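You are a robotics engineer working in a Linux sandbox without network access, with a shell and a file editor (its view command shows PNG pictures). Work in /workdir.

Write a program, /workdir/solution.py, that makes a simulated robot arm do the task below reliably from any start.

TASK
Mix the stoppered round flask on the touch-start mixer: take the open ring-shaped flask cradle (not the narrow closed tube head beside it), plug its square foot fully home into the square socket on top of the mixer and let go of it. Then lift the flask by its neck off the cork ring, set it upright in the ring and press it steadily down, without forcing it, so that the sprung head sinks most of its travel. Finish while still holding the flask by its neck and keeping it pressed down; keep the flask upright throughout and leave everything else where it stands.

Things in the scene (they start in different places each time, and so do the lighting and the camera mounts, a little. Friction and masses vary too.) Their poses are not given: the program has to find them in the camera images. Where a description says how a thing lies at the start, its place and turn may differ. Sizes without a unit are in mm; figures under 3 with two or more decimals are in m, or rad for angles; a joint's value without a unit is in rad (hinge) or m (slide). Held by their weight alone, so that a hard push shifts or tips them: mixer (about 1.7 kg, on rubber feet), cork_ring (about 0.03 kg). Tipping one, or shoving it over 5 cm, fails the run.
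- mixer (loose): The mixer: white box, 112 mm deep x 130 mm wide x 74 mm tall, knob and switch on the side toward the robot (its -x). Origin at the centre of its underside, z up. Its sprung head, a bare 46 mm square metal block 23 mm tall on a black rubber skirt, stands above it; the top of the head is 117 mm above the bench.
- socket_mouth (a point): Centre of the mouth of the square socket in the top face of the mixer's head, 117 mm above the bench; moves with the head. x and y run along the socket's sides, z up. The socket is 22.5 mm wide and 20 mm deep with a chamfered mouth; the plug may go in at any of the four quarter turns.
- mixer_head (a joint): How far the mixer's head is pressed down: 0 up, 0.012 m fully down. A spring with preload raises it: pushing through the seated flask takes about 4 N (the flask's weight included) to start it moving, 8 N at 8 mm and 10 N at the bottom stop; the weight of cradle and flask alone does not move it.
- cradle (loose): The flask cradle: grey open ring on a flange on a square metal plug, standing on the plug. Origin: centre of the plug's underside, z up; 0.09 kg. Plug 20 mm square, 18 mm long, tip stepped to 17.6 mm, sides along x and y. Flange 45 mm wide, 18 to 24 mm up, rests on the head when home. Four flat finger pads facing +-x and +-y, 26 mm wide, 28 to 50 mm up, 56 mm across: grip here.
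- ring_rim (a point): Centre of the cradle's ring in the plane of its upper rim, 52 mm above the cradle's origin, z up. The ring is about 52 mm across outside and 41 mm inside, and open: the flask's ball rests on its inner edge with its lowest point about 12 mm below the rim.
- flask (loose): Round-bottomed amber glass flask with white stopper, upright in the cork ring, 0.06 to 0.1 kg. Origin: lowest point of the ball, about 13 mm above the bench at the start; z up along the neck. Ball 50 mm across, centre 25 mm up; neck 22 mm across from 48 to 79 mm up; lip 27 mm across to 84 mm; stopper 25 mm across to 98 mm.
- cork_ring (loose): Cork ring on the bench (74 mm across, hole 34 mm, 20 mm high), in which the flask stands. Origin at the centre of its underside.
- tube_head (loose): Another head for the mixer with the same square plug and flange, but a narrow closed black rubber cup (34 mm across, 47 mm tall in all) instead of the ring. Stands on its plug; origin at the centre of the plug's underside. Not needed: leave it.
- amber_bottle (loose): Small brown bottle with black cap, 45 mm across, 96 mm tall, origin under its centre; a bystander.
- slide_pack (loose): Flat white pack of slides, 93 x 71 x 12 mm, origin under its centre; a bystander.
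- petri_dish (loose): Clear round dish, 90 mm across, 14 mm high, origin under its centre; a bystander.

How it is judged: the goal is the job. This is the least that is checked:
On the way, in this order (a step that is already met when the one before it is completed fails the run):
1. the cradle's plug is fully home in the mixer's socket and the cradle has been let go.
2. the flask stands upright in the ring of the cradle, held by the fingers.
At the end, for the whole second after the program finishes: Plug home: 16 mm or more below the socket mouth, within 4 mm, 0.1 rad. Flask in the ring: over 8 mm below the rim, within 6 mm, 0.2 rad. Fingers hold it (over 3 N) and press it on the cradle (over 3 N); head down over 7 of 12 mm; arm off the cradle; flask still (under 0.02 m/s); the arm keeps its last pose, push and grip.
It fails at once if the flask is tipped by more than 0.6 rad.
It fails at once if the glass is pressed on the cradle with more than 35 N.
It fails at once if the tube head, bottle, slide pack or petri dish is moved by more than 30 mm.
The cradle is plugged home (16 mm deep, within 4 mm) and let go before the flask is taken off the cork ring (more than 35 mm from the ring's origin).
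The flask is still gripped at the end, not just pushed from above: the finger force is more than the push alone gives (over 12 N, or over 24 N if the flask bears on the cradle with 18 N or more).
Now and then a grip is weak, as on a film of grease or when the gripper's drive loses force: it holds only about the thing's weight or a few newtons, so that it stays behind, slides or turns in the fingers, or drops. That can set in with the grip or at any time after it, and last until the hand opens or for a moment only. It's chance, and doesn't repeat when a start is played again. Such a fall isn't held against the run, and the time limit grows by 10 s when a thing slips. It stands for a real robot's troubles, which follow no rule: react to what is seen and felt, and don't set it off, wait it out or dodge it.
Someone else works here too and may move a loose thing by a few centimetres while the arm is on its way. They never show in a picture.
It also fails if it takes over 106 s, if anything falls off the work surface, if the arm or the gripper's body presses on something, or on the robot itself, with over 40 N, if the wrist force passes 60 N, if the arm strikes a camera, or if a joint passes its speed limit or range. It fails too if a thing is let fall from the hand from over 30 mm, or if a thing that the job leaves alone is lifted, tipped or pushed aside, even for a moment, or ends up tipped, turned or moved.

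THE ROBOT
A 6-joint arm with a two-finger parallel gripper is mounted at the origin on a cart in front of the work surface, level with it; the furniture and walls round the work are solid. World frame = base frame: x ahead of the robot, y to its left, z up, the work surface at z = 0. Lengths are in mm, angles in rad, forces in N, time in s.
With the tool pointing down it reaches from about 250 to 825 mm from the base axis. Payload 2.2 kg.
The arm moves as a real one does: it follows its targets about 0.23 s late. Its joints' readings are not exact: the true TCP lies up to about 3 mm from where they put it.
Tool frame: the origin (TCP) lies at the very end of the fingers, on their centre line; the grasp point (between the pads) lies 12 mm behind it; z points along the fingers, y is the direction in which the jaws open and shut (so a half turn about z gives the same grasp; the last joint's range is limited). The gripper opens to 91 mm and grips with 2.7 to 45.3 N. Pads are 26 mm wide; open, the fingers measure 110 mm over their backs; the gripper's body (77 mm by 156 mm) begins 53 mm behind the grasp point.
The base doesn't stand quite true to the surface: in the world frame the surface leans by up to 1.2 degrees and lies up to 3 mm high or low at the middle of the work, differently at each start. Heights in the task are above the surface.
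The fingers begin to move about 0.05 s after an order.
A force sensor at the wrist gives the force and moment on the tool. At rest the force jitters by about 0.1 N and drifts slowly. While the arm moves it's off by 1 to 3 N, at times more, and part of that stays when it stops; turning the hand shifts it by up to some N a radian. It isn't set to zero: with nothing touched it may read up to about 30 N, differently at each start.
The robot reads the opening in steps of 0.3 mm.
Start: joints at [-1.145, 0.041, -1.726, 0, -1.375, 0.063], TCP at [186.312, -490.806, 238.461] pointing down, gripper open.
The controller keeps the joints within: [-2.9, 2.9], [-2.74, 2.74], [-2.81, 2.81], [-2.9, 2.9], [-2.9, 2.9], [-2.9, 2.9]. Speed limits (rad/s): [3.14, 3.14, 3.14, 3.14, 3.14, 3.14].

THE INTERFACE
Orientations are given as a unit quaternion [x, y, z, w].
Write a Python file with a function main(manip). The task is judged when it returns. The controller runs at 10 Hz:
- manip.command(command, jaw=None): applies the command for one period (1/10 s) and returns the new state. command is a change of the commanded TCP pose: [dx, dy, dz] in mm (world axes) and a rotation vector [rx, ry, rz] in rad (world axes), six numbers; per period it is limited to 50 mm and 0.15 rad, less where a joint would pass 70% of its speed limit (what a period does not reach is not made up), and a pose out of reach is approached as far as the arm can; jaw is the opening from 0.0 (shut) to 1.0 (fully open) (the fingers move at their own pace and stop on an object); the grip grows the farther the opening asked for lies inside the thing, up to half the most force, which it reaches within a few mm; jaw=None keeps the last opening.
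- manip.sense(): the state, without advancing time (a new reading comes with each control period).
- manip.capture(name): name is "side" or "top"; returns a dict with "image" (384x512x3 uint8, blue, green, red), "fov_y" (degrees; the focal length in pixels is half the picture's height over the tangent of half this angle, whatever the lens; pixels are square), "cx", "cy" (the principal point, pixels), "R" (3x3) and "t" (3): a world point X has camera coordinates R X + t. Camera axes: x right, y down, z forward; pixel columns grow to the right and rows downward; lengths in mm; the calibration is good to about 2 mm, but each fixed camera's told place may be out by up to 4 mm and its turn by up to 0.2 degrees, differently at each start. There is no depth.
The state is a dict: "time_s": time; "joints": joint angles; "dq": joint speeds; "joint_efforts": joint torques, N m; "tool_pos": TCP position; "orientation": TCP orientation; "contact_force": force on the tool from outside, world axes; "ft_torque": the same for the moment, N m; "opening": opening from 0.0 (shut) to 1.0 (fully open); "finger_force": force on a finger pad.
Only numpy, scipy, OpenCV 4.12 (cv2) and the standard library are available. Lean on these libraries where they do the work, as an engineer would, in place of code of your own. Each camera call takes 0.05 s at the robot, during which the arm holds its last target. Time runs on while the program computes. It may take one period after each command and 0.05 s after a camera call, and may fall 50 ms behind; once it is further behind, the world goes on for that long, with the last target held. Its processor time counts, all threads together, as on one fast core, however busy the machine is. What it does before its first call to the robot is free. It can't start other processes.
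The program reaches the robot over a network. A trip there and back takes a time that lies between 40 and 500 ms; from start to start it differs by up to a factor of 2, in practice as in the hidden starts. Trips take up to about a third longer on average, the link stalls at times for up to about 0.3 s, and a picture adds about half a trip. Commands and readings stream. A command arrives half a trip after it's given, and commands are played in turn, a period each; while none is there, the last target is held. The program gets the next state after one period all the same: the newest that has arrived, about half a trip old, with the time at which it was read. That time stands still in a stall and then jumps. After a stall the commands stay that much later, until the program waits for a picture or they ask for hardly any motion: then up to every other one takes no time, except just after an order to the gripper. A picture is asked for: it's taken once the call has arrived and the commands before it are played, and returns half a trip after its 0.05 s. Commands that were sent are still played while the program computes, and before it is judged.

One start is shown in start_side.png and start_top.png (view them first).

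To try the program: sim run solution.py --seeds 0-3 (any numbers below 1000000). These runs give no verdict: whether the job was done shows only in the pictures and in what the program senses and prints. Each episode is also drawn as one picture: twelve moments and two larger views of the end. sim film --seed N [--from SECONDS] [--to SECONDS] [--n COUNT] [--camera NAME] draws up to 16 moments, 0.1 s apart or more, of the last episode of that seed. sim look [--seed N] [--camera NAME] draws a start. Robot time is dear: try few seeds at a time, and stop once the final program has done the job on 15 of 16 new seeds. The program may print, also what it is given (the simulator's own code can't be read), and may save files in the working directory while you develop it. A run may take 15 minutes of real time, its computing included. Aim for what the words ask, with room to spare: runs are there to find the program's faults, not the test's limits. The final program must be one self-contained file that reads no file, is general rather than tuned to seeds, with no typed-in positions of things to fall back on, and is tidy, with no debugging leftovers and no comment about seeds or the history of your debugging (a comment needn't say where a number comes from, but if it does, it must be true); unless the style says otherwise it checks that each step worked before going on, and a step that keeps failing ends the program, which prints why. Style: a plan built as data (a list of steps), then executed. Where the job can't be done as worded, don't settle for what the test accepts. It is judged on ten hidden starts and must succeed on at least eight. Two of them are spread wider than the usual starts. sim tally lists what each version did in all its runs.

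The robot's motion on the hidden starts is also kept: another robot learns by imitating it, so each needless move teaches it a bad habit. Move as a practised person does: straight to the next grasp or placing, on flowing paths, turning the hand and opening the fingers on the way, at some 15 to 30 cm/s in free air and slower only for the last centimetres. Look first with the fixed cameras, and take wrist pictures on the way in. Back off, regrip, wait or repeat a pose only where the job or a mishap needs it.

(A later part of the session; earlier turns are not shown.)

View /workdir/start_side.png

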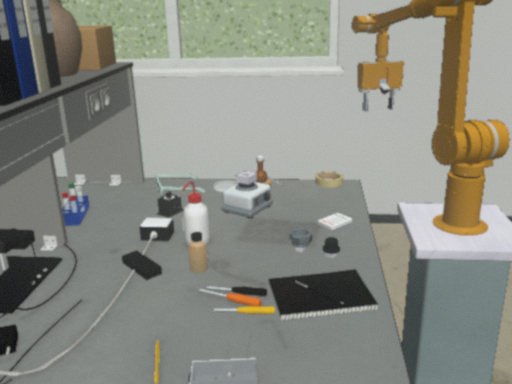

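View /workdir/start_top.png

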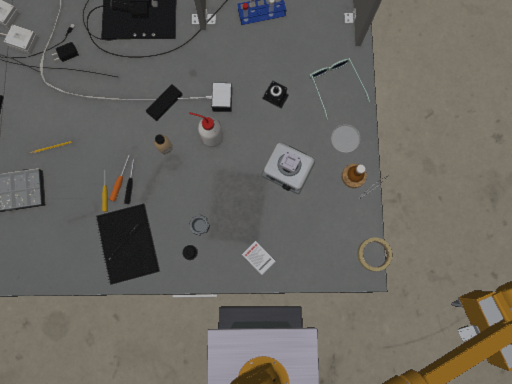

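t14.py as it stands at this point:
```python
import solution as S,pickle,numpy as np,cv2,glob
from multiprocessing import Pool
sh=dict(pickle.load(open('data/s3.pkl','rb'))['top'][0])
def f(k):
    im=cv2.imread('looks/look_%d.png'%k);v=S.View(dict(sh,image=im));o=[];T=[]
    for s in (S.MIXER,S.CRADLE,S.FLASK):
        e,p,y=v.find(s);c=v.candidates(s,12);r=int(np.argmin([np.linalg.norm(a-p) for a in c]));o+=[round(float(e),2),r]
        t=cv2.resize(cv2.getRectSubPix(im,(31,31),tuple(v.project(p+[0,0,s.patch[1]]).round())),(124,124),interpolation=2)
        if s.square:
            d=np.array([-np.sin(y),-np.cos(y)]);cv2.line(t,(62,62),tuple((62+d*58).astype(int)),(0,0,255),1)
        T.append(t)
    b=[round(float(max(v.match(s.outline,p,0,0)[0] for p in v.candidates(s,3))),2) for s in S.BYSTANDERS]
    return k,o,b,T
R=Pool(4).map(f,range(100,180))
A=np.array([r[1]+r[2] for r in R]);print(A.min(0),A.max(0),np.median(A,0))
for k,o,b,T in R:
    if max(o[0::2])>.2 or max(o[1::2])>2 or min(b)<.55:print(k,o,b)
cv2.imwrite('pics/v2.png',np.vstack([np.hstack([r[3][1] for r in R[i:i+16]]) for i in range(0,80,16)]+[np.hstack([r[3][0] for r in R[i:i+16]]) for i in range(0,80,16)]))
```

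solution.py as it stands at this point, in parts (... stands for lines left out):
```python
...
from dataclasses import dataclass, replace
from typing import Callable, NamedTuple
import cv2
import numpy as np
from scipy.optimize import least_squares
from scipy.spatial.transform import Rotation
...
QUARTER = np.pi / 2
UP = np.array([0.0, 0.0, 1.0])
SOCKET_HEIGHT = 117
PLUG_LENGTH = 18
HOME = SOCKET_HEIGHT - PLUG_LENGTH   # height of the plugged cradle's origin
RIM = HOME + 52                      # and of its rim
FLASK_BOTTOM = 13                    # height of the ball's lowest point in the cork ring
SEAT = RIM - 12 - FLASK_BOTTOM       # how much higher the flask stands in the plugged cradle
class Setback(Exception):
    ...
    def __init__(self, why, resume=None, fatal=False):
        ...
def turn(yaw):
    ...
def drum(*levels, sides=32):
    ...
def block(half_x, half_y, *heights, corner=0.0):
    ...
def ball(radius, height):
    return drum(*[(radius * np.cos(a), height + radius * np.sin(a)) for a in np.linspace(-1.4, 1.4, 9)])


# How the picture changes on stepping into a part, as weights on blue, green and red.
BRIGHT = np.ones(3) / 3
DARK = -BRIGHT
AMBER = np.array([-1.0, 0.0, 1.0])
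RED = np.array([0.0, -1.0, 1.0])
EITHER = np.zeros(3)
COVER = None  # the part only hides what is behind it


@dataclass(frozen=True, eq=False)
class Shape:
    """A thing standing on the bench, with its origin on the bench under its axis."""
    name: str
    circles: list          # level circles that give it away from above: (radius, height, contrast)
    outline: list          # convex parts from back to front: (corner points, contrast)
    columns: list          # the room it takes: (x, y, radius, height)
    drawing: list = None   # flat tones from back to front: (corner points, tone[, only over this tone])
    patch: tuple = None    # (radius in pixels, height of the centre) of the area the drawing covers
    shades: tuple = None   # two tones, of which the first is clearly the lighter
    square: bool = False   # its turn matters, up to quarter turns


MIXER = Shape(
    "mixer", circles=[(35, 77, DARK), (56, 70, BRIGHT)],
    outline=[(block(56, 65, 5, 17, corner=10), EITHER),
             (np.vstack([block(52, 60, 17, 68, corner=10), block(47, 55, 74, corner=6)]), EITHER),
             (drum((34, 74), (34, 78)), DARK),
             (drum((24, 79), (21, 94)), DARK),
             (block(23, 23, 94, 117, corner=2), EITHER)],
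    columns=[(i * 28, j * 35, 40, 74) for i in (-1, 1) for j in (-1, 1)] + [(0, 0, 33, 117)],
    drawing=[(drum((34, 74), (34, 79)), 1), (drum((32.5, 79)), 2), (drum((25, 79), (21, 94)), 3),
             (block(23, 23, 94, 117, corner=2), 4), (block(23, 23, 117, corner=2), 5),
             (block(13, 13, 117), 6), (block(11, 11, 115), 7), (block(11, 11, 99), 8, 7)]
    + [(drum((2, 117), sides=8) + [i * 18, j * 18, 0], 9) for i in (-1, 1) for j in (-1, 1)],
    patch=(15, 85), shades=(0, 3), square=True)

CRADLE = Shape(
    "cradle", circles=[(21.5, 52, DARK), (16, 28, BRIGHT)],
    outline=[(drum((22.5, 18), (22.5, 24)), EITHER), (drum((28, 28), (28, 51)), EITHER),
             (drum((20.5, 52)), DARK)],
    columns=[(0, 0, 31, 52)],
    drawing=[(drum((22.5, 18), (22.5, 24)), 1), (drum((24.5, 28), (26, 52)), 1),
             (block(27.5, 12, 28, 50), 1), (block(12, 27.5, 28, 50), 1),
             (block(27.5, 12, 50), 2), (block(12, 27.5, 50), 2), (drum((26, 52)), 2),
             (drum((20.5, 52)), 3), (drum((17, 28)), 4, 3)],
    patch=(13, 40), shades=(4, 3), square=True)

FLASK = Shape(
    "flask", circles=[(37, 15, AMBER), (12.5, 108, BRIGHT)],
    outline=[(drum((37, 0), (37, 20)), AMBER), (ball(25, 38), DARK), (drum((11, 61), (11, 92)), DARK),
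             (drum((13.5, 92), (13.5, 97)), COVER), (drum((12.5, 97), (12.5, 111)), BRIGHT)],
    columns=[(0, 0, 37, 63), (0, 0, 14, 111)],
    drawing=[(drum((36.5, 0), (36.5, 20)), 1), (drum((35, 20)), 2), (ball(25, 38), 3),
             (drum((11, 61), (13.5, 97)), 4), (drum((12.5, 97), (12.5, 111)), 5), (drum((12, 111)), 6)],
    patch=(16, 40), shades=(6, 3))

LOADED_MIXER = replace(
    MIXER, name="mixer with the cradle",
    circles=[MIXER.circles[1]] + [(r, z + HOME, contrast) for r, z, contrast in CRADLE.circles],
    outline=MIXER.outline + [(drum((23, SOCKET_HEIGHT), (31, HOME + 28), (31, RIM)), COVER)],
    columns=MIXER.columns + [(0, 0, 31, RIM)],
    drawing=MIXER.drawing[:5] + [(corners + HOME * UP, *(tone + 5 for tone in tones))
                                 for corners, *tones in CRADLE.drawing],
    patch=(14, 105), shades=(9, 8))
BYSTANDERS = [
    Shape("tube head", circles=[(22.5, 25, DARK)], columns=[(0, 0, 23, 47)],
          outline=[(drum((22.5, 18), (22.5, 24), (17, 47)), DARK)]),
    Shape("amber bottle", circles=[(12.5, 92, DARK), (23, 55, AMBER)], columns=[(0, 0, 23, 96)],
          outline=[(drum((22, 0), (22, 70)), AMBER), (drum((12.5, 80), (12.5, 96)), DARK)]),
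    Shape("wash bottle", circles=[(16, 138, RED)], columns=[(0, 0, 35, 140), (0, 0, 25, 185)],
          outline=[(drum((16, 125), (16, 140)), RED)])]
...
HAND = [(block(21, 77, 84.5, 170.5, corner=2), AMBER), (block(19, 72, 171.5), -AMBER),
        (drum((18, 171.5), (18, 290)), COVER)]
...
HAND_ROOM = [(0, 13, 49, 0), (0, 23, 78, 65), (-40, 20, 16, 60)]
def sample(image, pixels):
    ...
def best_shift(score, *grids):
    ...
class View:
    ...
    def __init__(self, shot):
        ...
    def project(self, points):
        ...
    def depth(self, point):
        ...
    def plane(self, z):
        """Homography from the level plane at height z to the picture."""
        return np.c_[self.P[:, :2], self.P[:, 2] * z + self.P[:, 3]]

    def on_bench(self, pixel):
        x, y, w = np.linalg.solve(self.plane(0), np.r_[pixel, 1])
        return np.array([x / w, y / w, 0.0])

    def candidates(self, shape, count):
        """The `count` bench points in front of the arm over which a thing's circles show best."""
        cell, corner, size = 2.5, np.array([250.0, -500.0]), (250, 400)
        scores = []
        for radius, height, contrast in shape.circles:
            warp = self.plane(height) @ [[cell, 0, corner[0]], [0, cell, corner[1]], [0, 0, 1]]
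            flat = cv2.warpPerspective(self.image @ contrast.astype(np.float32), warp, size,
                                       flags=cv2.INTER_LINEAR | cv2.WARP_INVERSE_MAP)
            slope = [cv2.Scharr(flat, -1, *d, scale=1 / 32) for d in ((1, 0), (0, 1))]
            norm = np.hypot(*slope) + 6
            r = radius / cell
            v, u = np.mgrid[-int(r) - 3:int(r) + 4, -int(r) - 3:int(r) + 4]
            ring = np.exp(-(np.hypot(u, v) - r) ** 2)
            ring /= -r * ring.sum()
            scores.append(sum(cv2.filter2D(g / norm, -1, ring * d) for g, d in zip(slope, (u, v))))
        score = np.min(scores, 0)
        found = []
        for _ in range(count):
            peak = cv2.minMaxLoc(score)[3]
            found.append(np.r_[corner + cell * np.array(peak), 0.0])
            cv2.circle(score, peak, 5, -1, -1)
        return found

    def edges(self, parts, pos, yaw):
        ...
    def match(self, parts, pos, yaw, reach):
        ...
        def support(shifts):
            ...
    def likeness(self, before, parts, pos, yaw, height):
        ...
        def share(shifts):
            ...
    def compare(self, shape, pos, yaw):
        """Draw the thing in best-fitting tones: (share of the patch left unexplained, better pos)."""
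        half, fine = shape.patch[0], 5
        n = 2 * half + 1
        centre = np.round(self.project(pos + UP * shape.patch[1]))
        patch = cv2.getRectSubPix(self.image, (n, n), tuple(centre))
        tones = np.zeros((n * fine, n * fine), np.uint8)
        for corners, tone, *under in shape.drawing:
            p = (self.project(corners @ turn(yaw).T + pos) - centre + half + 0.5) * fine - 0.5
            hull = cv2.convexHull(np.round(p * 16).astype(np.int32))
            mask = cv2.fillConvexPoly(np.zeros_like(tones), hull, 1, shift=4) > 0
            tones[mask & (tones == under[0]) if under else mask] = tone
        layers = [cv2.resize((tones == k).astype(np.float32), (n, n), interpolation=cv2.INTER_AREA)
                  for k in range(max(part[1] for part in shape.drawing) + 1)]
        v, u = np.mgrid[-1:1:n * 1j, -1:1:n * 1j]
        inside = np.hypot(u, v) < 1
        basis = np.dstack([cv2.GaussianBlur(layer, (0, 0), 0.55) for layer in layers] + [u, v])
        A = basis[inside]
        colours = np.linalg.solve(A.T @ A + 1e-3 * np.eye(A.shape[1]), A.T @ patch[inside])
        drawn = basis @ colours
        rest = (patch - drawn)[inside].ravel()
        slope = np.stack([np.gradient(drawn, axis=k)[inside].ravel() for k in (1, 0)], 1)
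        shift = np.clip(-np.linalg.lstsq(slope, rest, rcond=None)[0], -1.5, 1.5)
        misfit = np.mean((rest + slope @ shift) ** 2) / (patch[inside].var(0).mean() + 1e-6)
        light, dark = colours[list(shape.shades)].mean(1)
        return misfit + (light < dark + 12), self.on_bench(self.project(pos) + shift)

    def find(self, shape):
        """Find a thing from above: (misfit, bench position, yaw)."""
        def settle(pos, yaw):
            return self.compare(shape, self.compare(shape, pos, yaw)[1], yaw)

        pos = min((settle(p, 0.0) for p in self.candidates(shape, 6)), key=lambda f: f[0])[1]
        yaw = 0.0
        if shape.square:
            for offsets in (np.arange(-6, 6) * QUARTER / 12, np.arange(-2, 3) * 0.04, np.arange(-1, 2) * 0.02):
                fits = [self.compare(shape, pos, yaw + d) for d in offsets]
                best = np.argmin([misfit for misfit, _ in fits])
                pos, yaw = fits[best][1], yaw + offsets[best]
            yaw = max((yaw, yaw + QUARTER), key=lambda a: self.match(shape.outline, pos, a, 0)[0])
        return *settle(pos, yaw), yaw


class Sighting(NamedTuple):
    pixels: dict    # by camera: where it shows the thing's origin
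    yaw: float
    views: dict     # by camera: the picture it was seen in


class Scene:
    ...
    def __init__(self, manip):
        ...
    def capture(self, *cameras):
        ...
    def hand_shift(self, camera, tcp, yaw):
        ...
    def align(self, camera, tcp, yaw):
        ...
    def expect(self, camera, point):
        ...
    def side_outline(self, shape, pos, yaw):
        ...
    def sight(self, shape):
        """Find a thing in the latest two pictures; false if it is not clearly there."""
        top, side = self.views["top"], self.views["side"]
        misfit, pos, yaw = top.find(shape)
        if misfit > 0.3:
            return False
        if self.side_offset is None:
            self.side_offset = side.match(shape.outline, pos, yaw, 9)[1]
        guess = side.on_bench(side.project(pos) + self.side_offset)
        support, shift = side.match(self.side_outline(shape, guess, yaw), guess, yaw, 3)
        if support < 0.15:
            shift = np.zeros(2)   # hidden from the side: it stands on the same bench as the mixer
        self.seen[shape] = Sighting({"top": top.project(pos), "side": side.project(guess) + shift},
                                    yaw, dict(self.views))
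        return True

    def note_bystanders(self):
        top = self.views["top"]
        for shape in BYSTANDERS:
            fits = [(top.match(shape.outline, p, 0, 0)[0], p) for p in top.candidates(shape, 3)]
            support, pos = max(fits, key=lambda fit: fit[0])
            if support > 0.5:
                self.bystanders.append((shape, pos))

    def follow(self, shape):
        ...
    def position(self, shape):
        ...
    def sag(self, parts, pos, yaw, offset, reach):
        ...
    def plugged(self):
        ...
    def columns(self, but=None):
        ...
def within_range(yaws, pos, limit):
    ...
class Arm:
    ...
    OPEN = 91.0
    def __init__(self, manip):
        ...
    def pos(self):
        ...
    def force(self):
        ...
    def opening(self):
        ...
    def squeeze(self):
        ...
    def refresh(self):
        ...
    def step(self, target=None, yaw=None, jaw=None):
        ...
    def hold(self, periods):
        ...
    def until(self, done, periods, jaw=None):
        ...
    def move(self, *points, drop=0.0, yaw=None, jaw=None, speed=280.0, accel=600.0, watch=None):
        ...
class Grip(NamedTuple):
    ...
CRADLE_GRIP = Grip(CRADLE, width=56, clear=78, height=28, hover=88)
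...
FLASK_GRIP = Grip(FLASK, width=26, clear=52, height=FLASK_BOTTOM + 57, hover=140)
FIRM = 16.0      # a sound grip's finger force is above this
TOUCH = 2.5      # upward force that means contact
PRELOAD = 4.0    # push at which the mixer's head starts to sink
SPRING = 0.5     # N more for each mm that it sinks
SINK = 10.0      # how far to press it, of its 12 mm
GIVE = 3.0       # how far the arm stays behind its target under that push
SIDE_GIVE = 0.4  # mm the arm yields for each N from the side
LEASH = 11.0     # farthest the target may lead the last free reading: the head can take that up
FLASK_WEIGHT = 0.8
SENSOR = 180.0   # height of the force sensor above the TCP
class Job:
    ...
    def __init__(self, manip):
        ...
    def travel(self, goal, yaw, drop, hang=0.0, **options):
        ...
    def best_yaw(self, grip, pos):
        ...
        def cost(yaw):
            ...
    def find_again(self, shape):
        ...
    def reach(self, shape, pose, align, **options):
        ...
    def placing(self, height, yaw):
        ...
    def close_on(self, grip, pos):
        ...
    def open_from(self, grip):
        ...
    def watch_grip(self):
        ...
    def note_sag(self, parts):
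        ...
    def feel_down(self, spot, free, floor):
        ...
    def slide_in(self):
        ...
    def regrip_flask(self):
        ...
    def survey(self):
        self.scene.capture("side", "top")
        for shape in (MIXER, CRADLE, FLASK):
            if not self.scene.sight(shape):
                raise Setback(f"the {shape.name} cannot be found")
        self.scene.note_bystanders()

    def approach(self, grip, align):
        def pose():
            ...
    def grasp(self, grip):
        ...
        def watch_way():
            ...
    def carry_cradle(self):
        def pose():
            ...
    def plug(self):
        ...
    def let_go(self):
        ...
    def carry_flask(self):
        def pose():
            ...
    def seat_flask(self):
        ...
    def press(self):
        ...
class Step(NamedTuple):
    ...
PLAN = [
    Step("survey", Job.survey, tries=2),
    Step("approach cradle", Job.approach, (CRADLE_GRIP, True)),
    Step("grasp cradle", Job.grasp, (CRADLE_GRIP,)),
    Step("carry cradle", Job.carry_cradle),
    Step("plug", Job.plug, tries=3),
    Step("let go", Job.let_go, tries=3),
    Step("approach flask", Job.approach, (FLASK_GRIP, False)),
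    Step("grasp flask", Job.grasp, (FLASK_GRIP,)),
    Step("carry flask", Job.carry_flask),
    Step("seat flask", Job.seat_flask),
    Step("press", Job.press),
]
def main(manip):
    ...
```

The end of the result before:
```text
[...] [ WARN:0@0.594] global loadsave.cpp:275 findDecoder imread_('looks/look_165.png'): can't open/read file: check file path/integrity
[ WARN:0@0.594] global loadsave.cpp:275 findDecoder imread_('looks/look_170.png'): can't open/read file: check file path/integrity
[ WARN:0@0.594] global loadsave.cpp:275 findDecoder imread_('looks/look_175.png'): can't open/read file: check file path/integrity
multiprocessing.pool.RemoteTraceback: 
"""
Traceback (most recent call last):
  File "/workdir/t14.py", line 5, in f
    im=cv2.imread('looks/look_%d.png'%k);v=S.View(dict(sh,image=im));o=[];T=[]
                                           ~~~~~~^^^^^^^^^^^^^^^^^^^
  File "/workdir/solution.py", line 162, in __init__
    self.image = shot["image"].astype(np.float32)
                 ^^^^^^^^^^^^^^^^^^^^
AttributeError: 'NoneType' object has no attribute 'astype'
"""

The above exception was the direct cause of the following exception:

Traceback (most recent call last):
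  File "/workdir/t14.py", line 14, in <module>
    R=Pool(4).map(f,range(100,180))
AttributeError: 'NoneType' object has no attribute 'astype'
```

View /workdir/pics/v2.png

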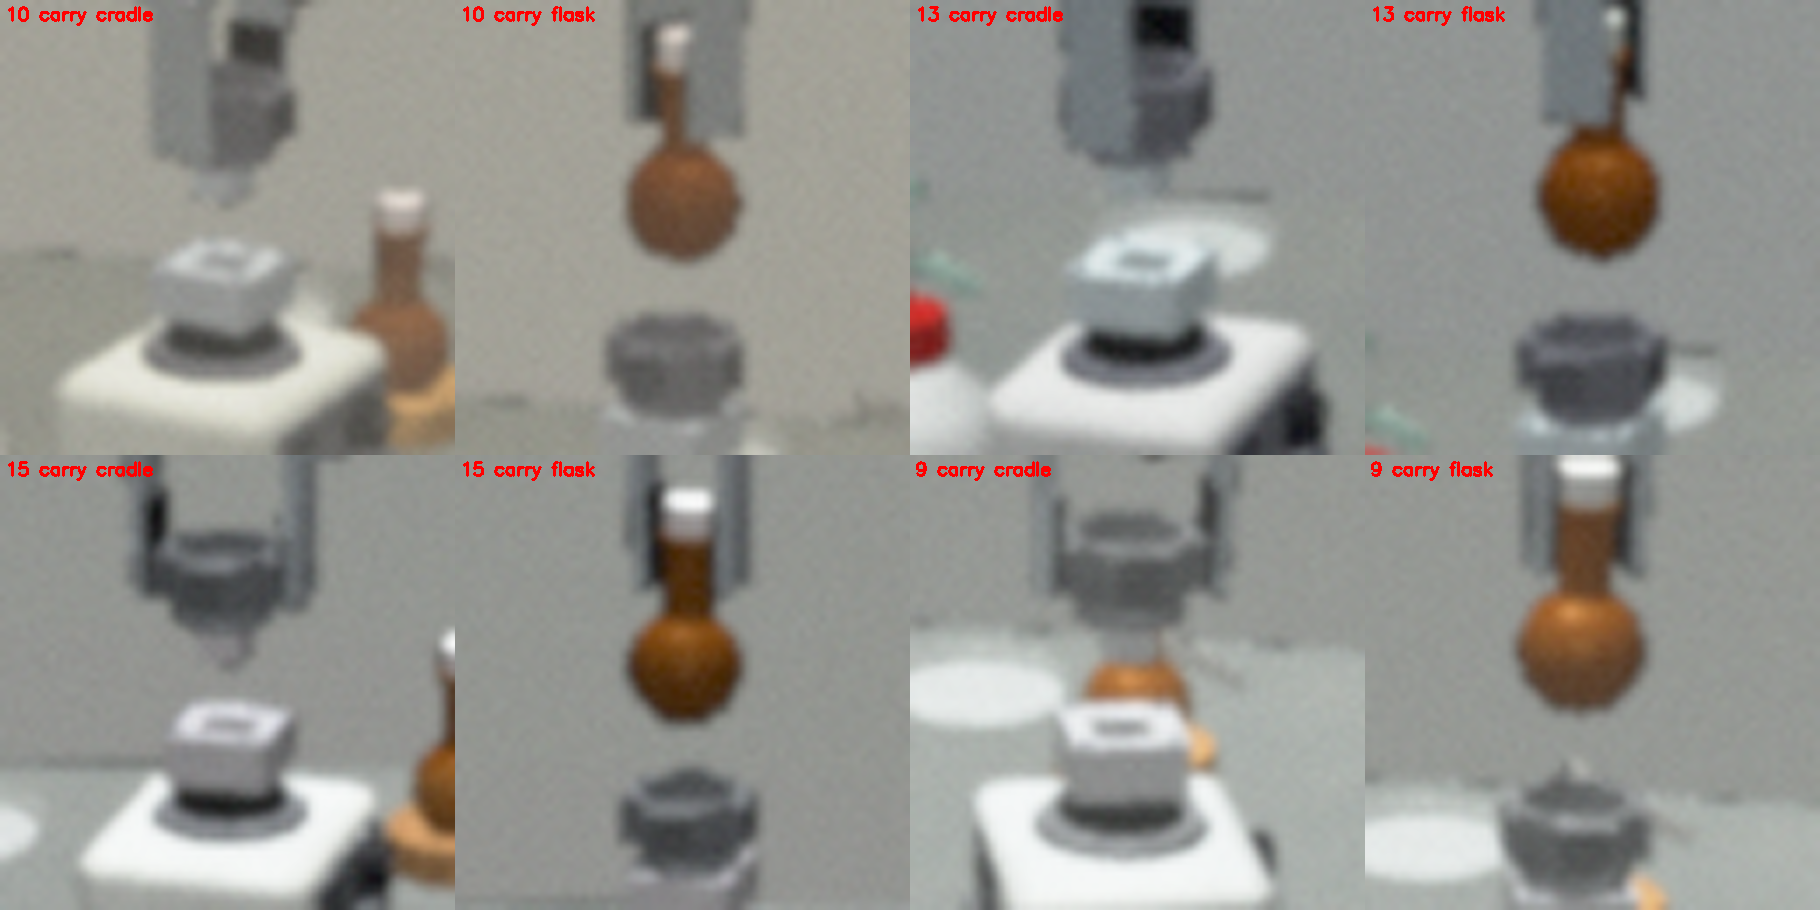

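```bash
cd /workdir; ls pics | grep look | tr '\n' ' '; i=100; for f in $(ls -tr pics/look_*.png | tail -n +3); do mv $f looks/look_$i.png; i=$((i+1)); done; echo $i; sed -i "s/range(100,180))/range(100,100+len(glob.glob('looks\/*'))));R=(R*2)[:80]/" t14.py; OMP_NUM_THREADS=1 python3 t14.py
```

View /workdir/pics/v2.png

```text
look_1.png look_10.png look_11.png look_12.png look_13.png look_14.png look_15.png look_16.png look_17.png look_18.png look_19.png look_2.png look_20.png look_21.png look_22.png look_23.png look_24.png look_25.png look_26.png look_27.png look_28.png look_29.png look_3.png look_30.png look_31.png look_32.png look_33.png look_34.png look_35.png look_36.png look_37.png look_38.png look_39.png look_4.png look_40.png look_41.png look_42.png look_43.png look_44.png look_45.png look_46.png look_47.png look_48.png look_49.png look_5.png look_50.png look_51.png look_52.png look_53.png look_54.png look_55.png look_56.png look_57.png look_58.png look_59.png look_6.png look_60.png look_61.png look_62.png look_63.png look_64.png look_65.png look_66.png look_67.png look_68.png look_69.png look_7.png look_70.png look_71.png look_72.png look_73.png look_74.png look_75.png look_76.png look_77.png look_78.png look_79.png look_8.png look_80.png look_81.png look_82.png look_9.png 180
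[0.02 0.   0.08 0.   0.03 0.   0.69 0.46 0.72] [0.2  5.   0.52 5.   0.11 0.   0.78 0.6  0.79] [0.04 0.   0.13 0.   0.05 0.   0.74 0.56 0.76]
101 [0.07, 0, 0.14, 0, 0.05, 0] [0.75, 0.54, 0.76]
102 [0.05, 0, 0.11, 0, 0.06, 0] [0.72, 0.53, 0.72]
103 [0.03, 0, 0.1, 5, 0.06, 0] [0.74, 0.56, 0.79]
105 [0.06, 0, 0.23, 0, 0.06, 0] [0.77, 0.57, 0.79]
108 [0.04, 0, 0.11, 0, 0.04, 0] [0.73, 0.53, 0.77]
110 [0.05, 0, 0.11, 0, 0.05, 0] [0.74, 0.5, 0.76]
111 [0.06, 0, 0.52, 5, 0.06, 0] [0.75, 0.59, 0.77]
112 [0.03, 0, 0.16, 3, 0.04, 0] [0.74, 0.58, 0.76]
113 [0.08, 0, 0.14, 2, 0.11, 0] [0.72, 0.51, 0.76]
114 [0.04, 0, 0.09, 4, 0.05, 0] [0.75, 0.59, 0.77]
115 [0.03, 0, 0.11, 1, 0.04, 0] [0.69, 0.51, 0.74]
116 [0.04, 0, 0.13, 2, 0.07, 0] [0.73, 0.53, 0.73]
117 [0.05, 0, 0.25, 1, 0.07, 0] [0.75, 0.57, 0.79]
118 [0.05, 0, 0.08, 2, 0.04, 0] [0.75, 0.54, 0.76]
121 [0.05, 0, 0.13, 2, 0.03, 0] [0.72, 0.52, 0.73]
124 [0.03, 0, 0.11, 3, 0.04, 0] [0.77, 0.56, 0.78]
129 [0.04, 0, 0.1, 1, 0.05, 0] [0.75, 0.54, 0.75]
132 [0.09, 0, 0.31, 0, 0.11, 0] [0.73, 0.54, 0.74]
135 [0.2, 5, 0.19, 0, 0.07, 0] [0.71, 0.51, 0.75]
136 [0.03, 0, 0.3, 1, 0.04, 0] [0.76, 0.59, 0.77]
137 [0.05, 0, 0.11, 2, 0.06, 0] [0.72, 0.52, 0.75]
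138 [0.03, 0, 0.14, 0, 0.04, 0] [0.71, 0.54, 0.72]
142 [0.07, 0, 0.11, 0, 0.06, 0] [0.71, 0.54, 0.73]
143 [0.03, 0, 0.14, 0, 0.07, 0] [0.7, 0.53, 0.74]
146 [0.05, 0, 0.15, 0, 0.05, 0] [0.69, 0.5, 0.73]
149 [0.04, 0, 0.11, 4, 0.03, 0] [0.75, 0.55, 0.77]
150 [0.06, 0, 0.1, 0, 0.04, 0] [0.74, 0.51, 0.77]
151 [0.1, 0, 0.29, 2, 0.09, 0] [0.73, 0.57, 0.76]
153 [0.04, 0, 0.18, 0, 0.05, 0] [0.73, 0.52, 0.74]
154 [0.05, 0, 0.29, 0, 0.07, 0] [0.73, 0.59, 0.78]
160 [0.07, 0, 0.14, 0, 0.05, 0] [0.71, 0.53, 0.74]
163 [0.03, 0, 0.14, 0, 0.06, 0] [0.73, 0.52, 0.76]
168 [0.08, 0, 0.35, 2, 0.07, 0] [0.78, 0.58, 0.79]
170 [0.04, 0, 0.36, 2, 0.05, 0] [0.76, 0.55, 0.77]
173 [0.05, 0, 0.13, 0, 0.05, 0] [0.7, 0.46, 0.74]
174 [0.04, 0, 0.16, 0, 0.07, 0] [0.73, 0.51, 0.72]
177 [0.04, 0, 0.26, 2, 0.06, 0] [0.71, 0.53, 0.75]
178 [0.03, 0, 0.12, 0, 0.05, 0] [0.74, 0.53, 0.75]
```

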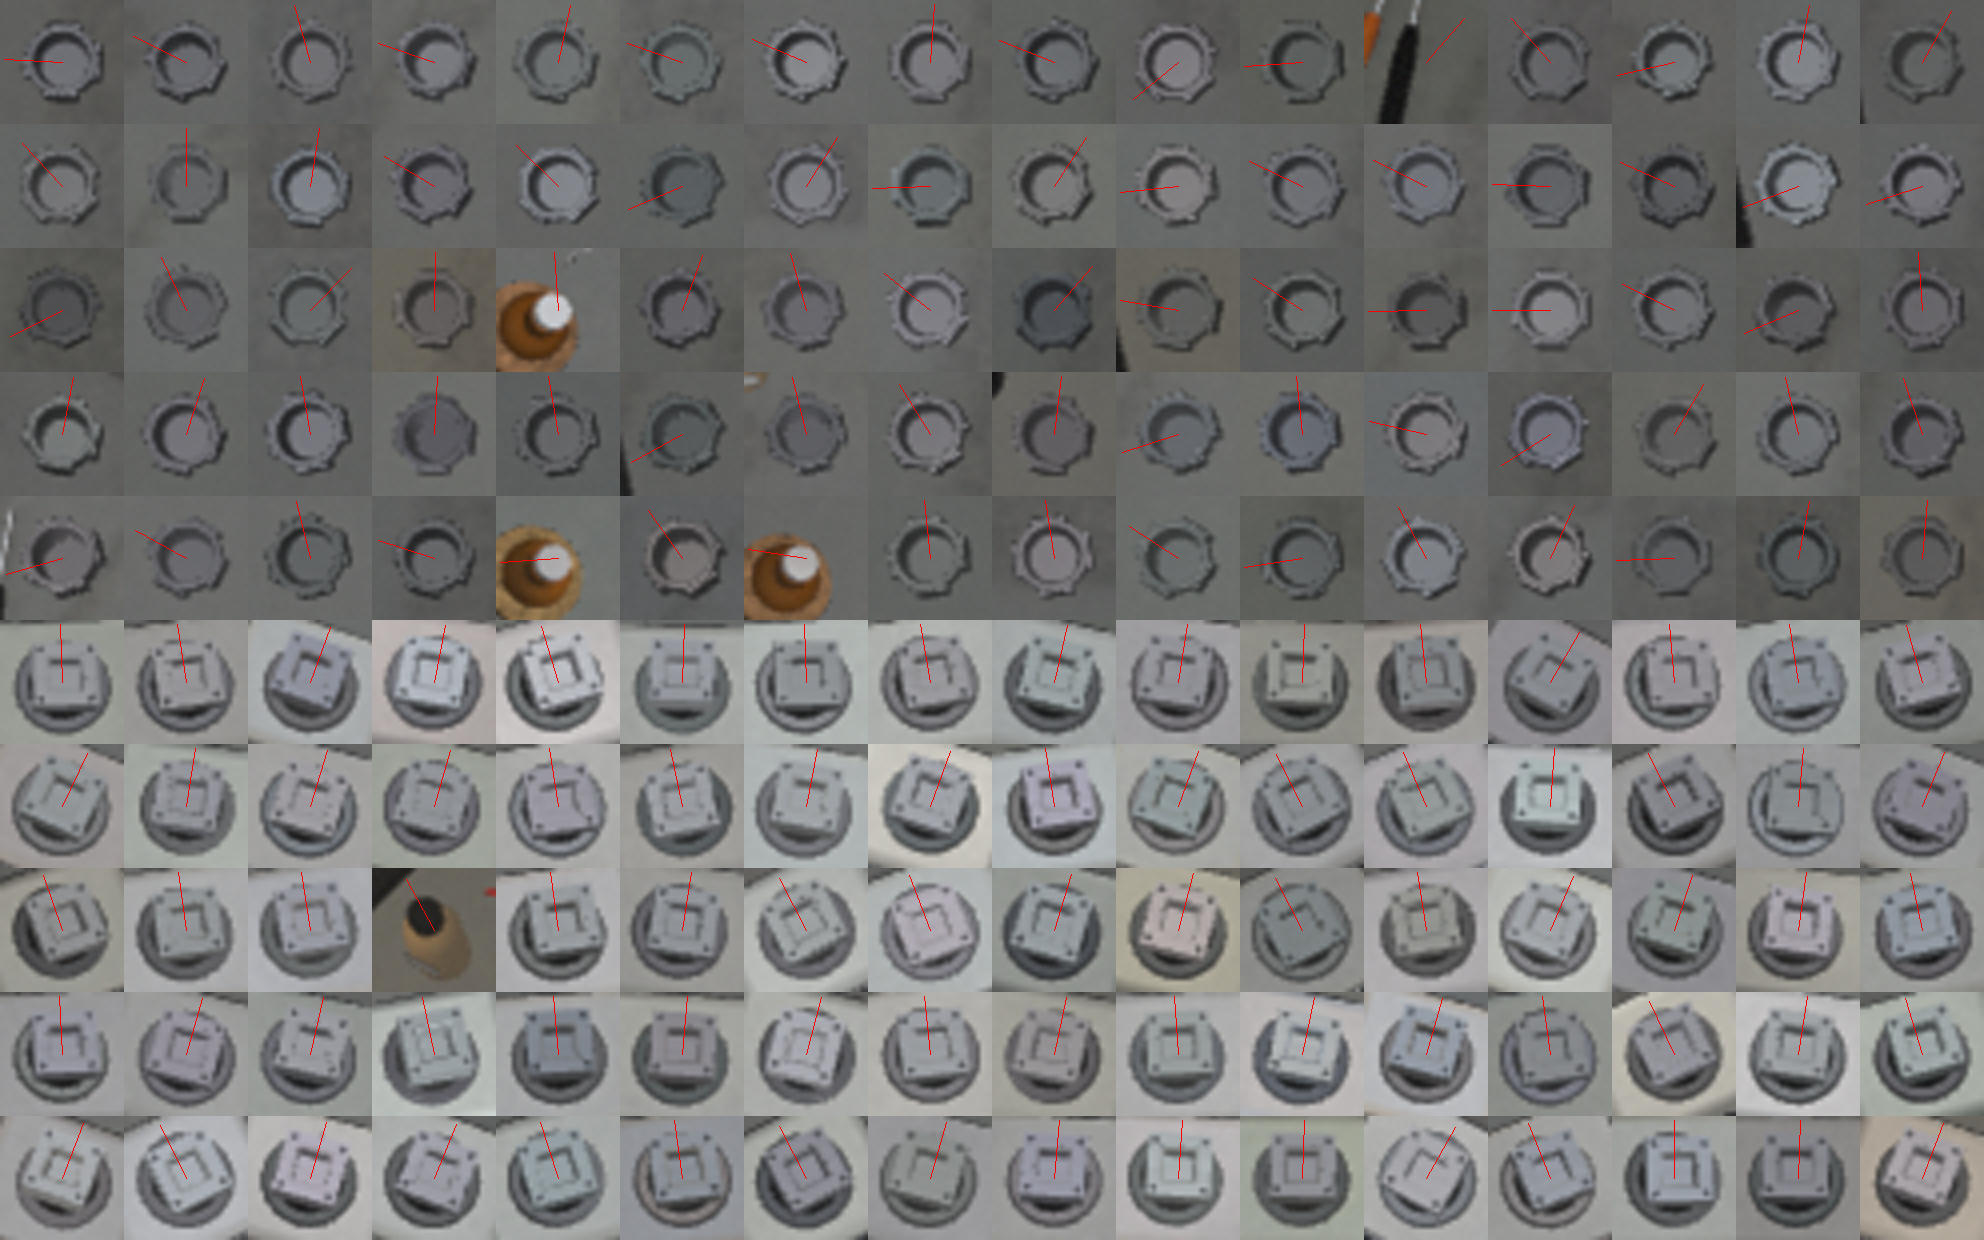

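```bash
cd /workdir; python3 - <<'E'
import cv2,numpy as np
I=[cv2.resize(cv2.imread('looks/look_%d.png'%k)[100:290,120:400],None,fx=2.3,fy=2.3,interpolation=2) for k in (111,135,136,168,170,132)]
cv2.imwrite('pics/v2.png',np.vstack([np.hstack(I[:3]),np.hstack(I[3:])]))
E
```

View /workdir/pics/v2.png

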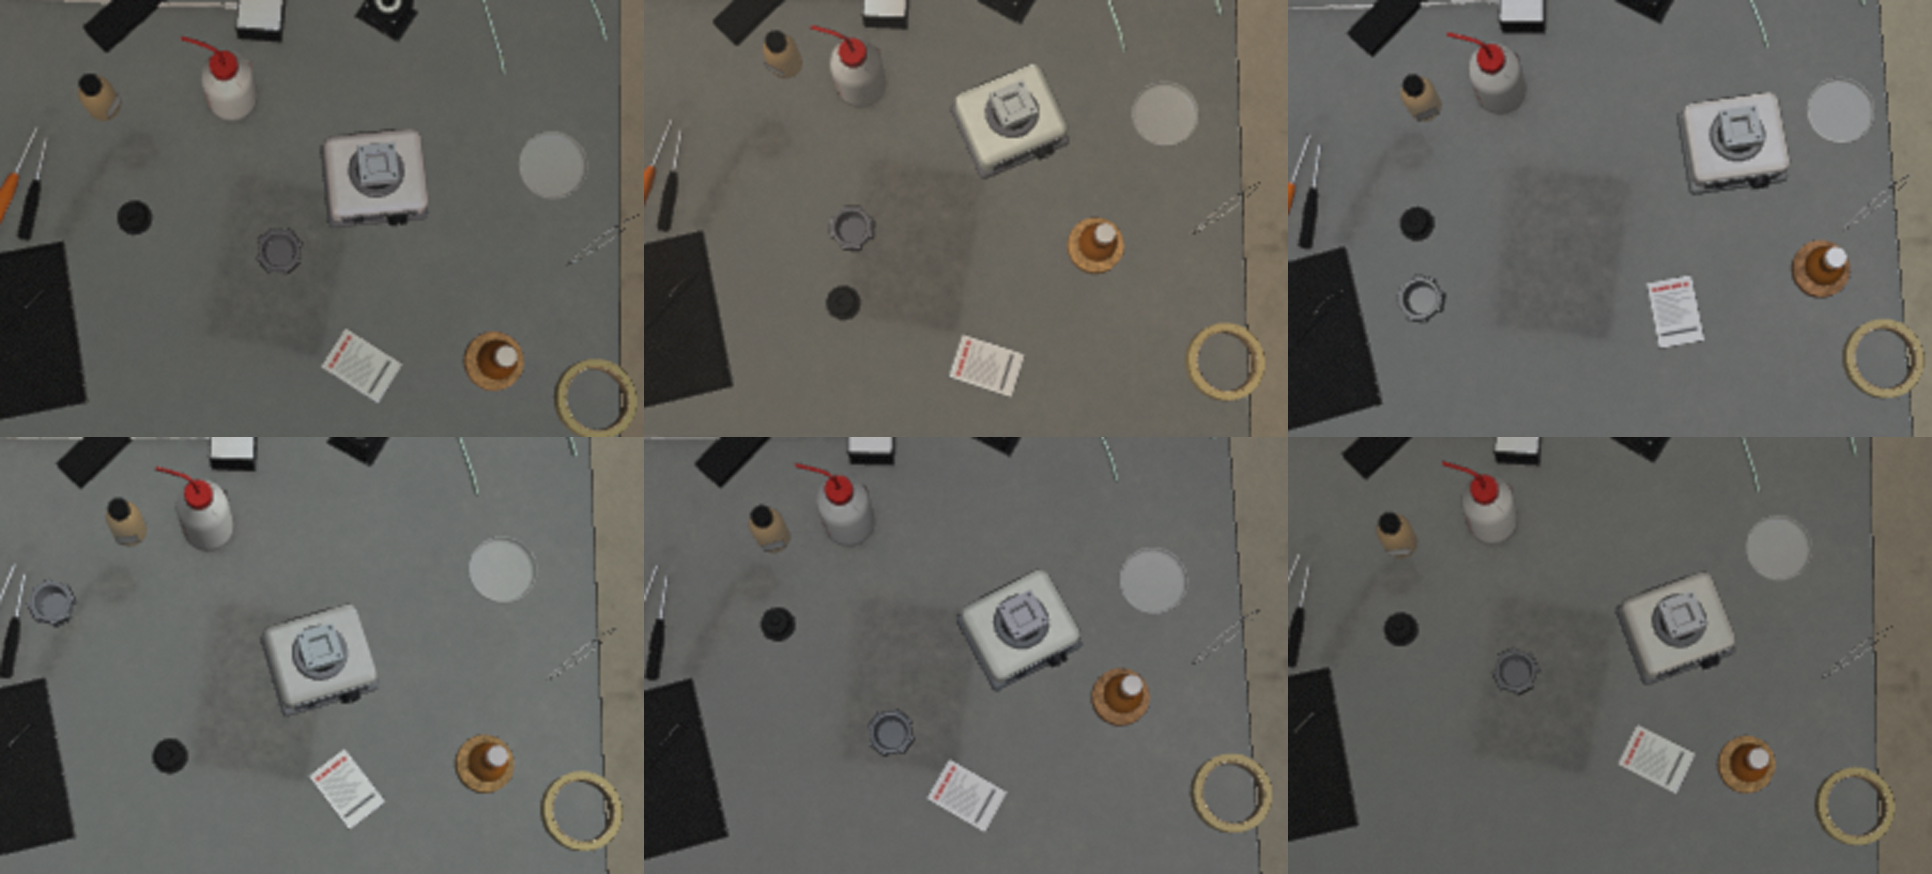

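```bash
cd /workdir; python3 - <<'E'
s=open('solution.py').read()
def rep(a,b):
    global s
    assert s.count(a)==1,a
    s=s.replace(a,b)
def between(a,b,new):
    global s
    i=s.index(a);j=s.index(b,i);s=s[:i]+new+s[j:]
between('    def find(self','class Sighting','''    def fit(self, shape, pos):
        """Fit a thing's drawing near `pos`: (misfit, bench position, yaw)."""
        yaw = 0.0
        if shape.square:
            for offsets in (np.arange(-5, 5) * QUARTER / 10, np.arange(-2, 3) * 0.04, np.arange(-1, 2) * 0.02):
                fits = [self.compare(shape, pos, yaw + d) for d in offsets]
                best = np.argmin([misfit for misfit, _ in fits])
                pos, yaw = fits[best][1], yaw + offsets[best]
            yaw = max((yaw, yaw + QUARTER), key=lambda a: self.match(shape.outline, pos, a, 0)[0])
        return *self.compare(shape, self.compare(shape, pos, yaw)[1], yaw), yaw

    def find(self, shape, taken=()):
        """Find a thing from above, away from the `taken` places: (misfit, bench position, yaw)."""
        best = (np.inf, None, None)
        for pos in self.candidates(shape, 6, taken):
            misfit, pos = self.compare(shape, self.compare(shape, pos, 0.0)[1], 0.0)
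            if misfit < min(best[0] + 0.3, 0.8):
                best = min(best, self.fit(shape, pos), key=lambda fit: fit[0])
            if best[0] < 0.14:
                break
        return best


''')
rep('def candidates(self, shape, count):','def candidates(self, shape, count, taken=()):')
rep('''        found = []
''','''        for pos in taken:
            cv2.circle(score, np.round((pos[:2] - corner) / cell).astype(int), round(60 / cell), -1, -1)
        found = []
''')
rep('norm = np.hypot(*slope) + 6','norm = np.hypot(*slope) + 3')
rep('patch=(13, 40), shades=(4, 3)','patch=(13, 40), shades=(2, 3)')
rep('shades=(9, 8)','shades=(7, 8)')
rep('light < dark + 12','light < dark + 8')
rep('''        misfit, pos, yaw = top.find(shape)
        if misfit > 0.3:''','''        taken = [top.on_bench(s.pixels["top"]) for other, s in self.seen.items() if other is not shape]
        misfit, pos, yaw = top.find(shape, taken)
        if misfit > 0.42:''')
rep('(MIXER, CRADLE, FLASK)','(MIXER, FLASK, CRADLE)')
rep('if support > 0.5:','if support > 0.4:')
open('solution.py','w').write(s)
t=open('t14.py').read()
t=t.replace('o=[];T=[]','o=[];T=[];K=[];import time;t0=time.process_time()').replace('(S.MIXER,S.CRADLE,S.FLASK)','(S.MIXER,S.FLASK,S.CRADLE)').replace('v.find(s);c=v.candidates(s,12);','v.find(s,K);c=v.candidates(s,12,K);K.append(p);').replace("r[3][1] for","r[3][2] for").replace('<.55','<.45').replace('return k,o,b,T','return k,o,b+[time.process_time()-t0+.45],T').replace('>2 or','>1 or')
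open('t14.py','w').write(t)
E
OMP_NUM_THREADS=1 python3 t14.py
```

View /workdir/pics/v2.png

```text
[0.02       0.         0.03       0.         0.08       0.
 0.69       0.46       0.72       0.89844454] [0.1        0.         0.11       0.         0.55       5.
 0.78       0.6        0.79       1.44342417] [0.04       0.         0.05       0.         0.13       0.
 0.74       0.56       0.76       0.99294787]
103 [0.03, 0, 0.06, 0, 0.54, 3] [0.74, 0.56, 0.79, 1.191074748]
105 [0.06, 0, 0.06, 0, 0.23, 0] [0.77, 0.57, 0.79, 1.314815977]
106 [0.03, 0, 0.04, 0, 0.08, 2] [0.73, 0.56, 0.78, 1.2146124260000002]
107 [0.04, 0, 0.04, 0, 0.11, 2] [0.72, 0.55, 0.78, 1.225549038]
111 [0.06, 0, 0.06, 0, 0.42, 0] [0.75, 0.59, 0.77, 1.364257151]
112 [0.03, 0, 0.04, 0, 0.15, 3] [0.74, 0.58, 0.76, 1.299294173]
113 [0.08, 0, 0.11, 0, 0.53, 4] [0.72, 0.51, 0.76, 1.4434241650000004]
114 [0.04, 0, 0.05, 0, 0.52, 1] [0.75, 0.59, 0.77, 1.2755165289999997]
116 [0.04, 0, 0.07, 0, 0.13, 2] [0.73, 0.53, 0.73, 0.990610151]
117 [0.05, 0, 0.07, 0, 0.25, 0] [0.75, 0.57, 0.79, 0.9469899820000001]
118 [0.05, 0, 0.04, 0, 0.08, 2] [0.75, 0.54, 0.76, 1.2014639930000002]
120 [0.07, 0, 0.09, 0, 0.11, 2] [0.75, 0.56, 0.77, 1.073157028]
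124 [0.04, 0, 0.04, 0, 0.1, 3] [0.77, 0.56, 0.78, 1.2569917170000007]
125 [0.05, 0, 0.08, 0, 0.55, 2] [0.73, 0.55, 0.72, 1.2955249829999997]
131 [0.04, 0, 0.05, 0, 0.11, 4] [0.74, 0.56, 0.76, 1.20306097]
132 [0.09, 0, 0.11, 0, 0.31, 0] [0.73, 0.54, 0.74, 1.051199052]
136 [0.03, 0, 0.04, 0, 0.53, 2] [0.76, 0.59, 0.77, 1.2503352399999998]
137 [0.05, 0, 0.06, 0, 0.11, 2] [0.72, 0.52, 0.75, 1.054635064]
144 [0.03, 0, 0.06, 0, 0.1, 2] [0.72, 0.55, 0.73, 1.0536746120000007]
148 [0.04, 0, 0.05, 0, 0.08, 4] [0.74, 0.57, 0.76, 1.1408090549999998]
149 [0.04, 0, 0.03, 0, 0.11, 3] [0.75, 0.55, 0.77, 1.0794118070000003]
150 [0.06, 0, 0.04, 0, 0.1, 2] [0.74, 0.51, 0.77, 1.0355782739999995]
151 [0.1, 0, 0.09, 0, 0.29, 2] [0.73, 0.57, 0.76, 1.1432889020000008]
154 [0.05, 0, 0.07, 0, 0.28, 0] [0.73, 0.59, 0.78, 1.0144821330000002]
162 [0.02, 0, 0.04, 0, 0.1, 2] [0.78, 0.58, 0.79, 1.021948248]
168 [0.07, 0, 0.07, 0, 0.3, 0] [0.78, 0.58, 0.79, 0.9853138800000003]
170 [0.04, 0, 0.05, 0, 0.27, 0] [0.76, 0.55, 0.77, 0.9685313600000007]
176 [0.04, 0, 0.06, 0, 0.12, 5] [0.72, 0.59, 0.75, 1.2007660059999992]
177 [0.04, 0, 0.06, 0, 0.26, 2] [0.71, 0.53, 0.75, 1.1608949240000015]
```

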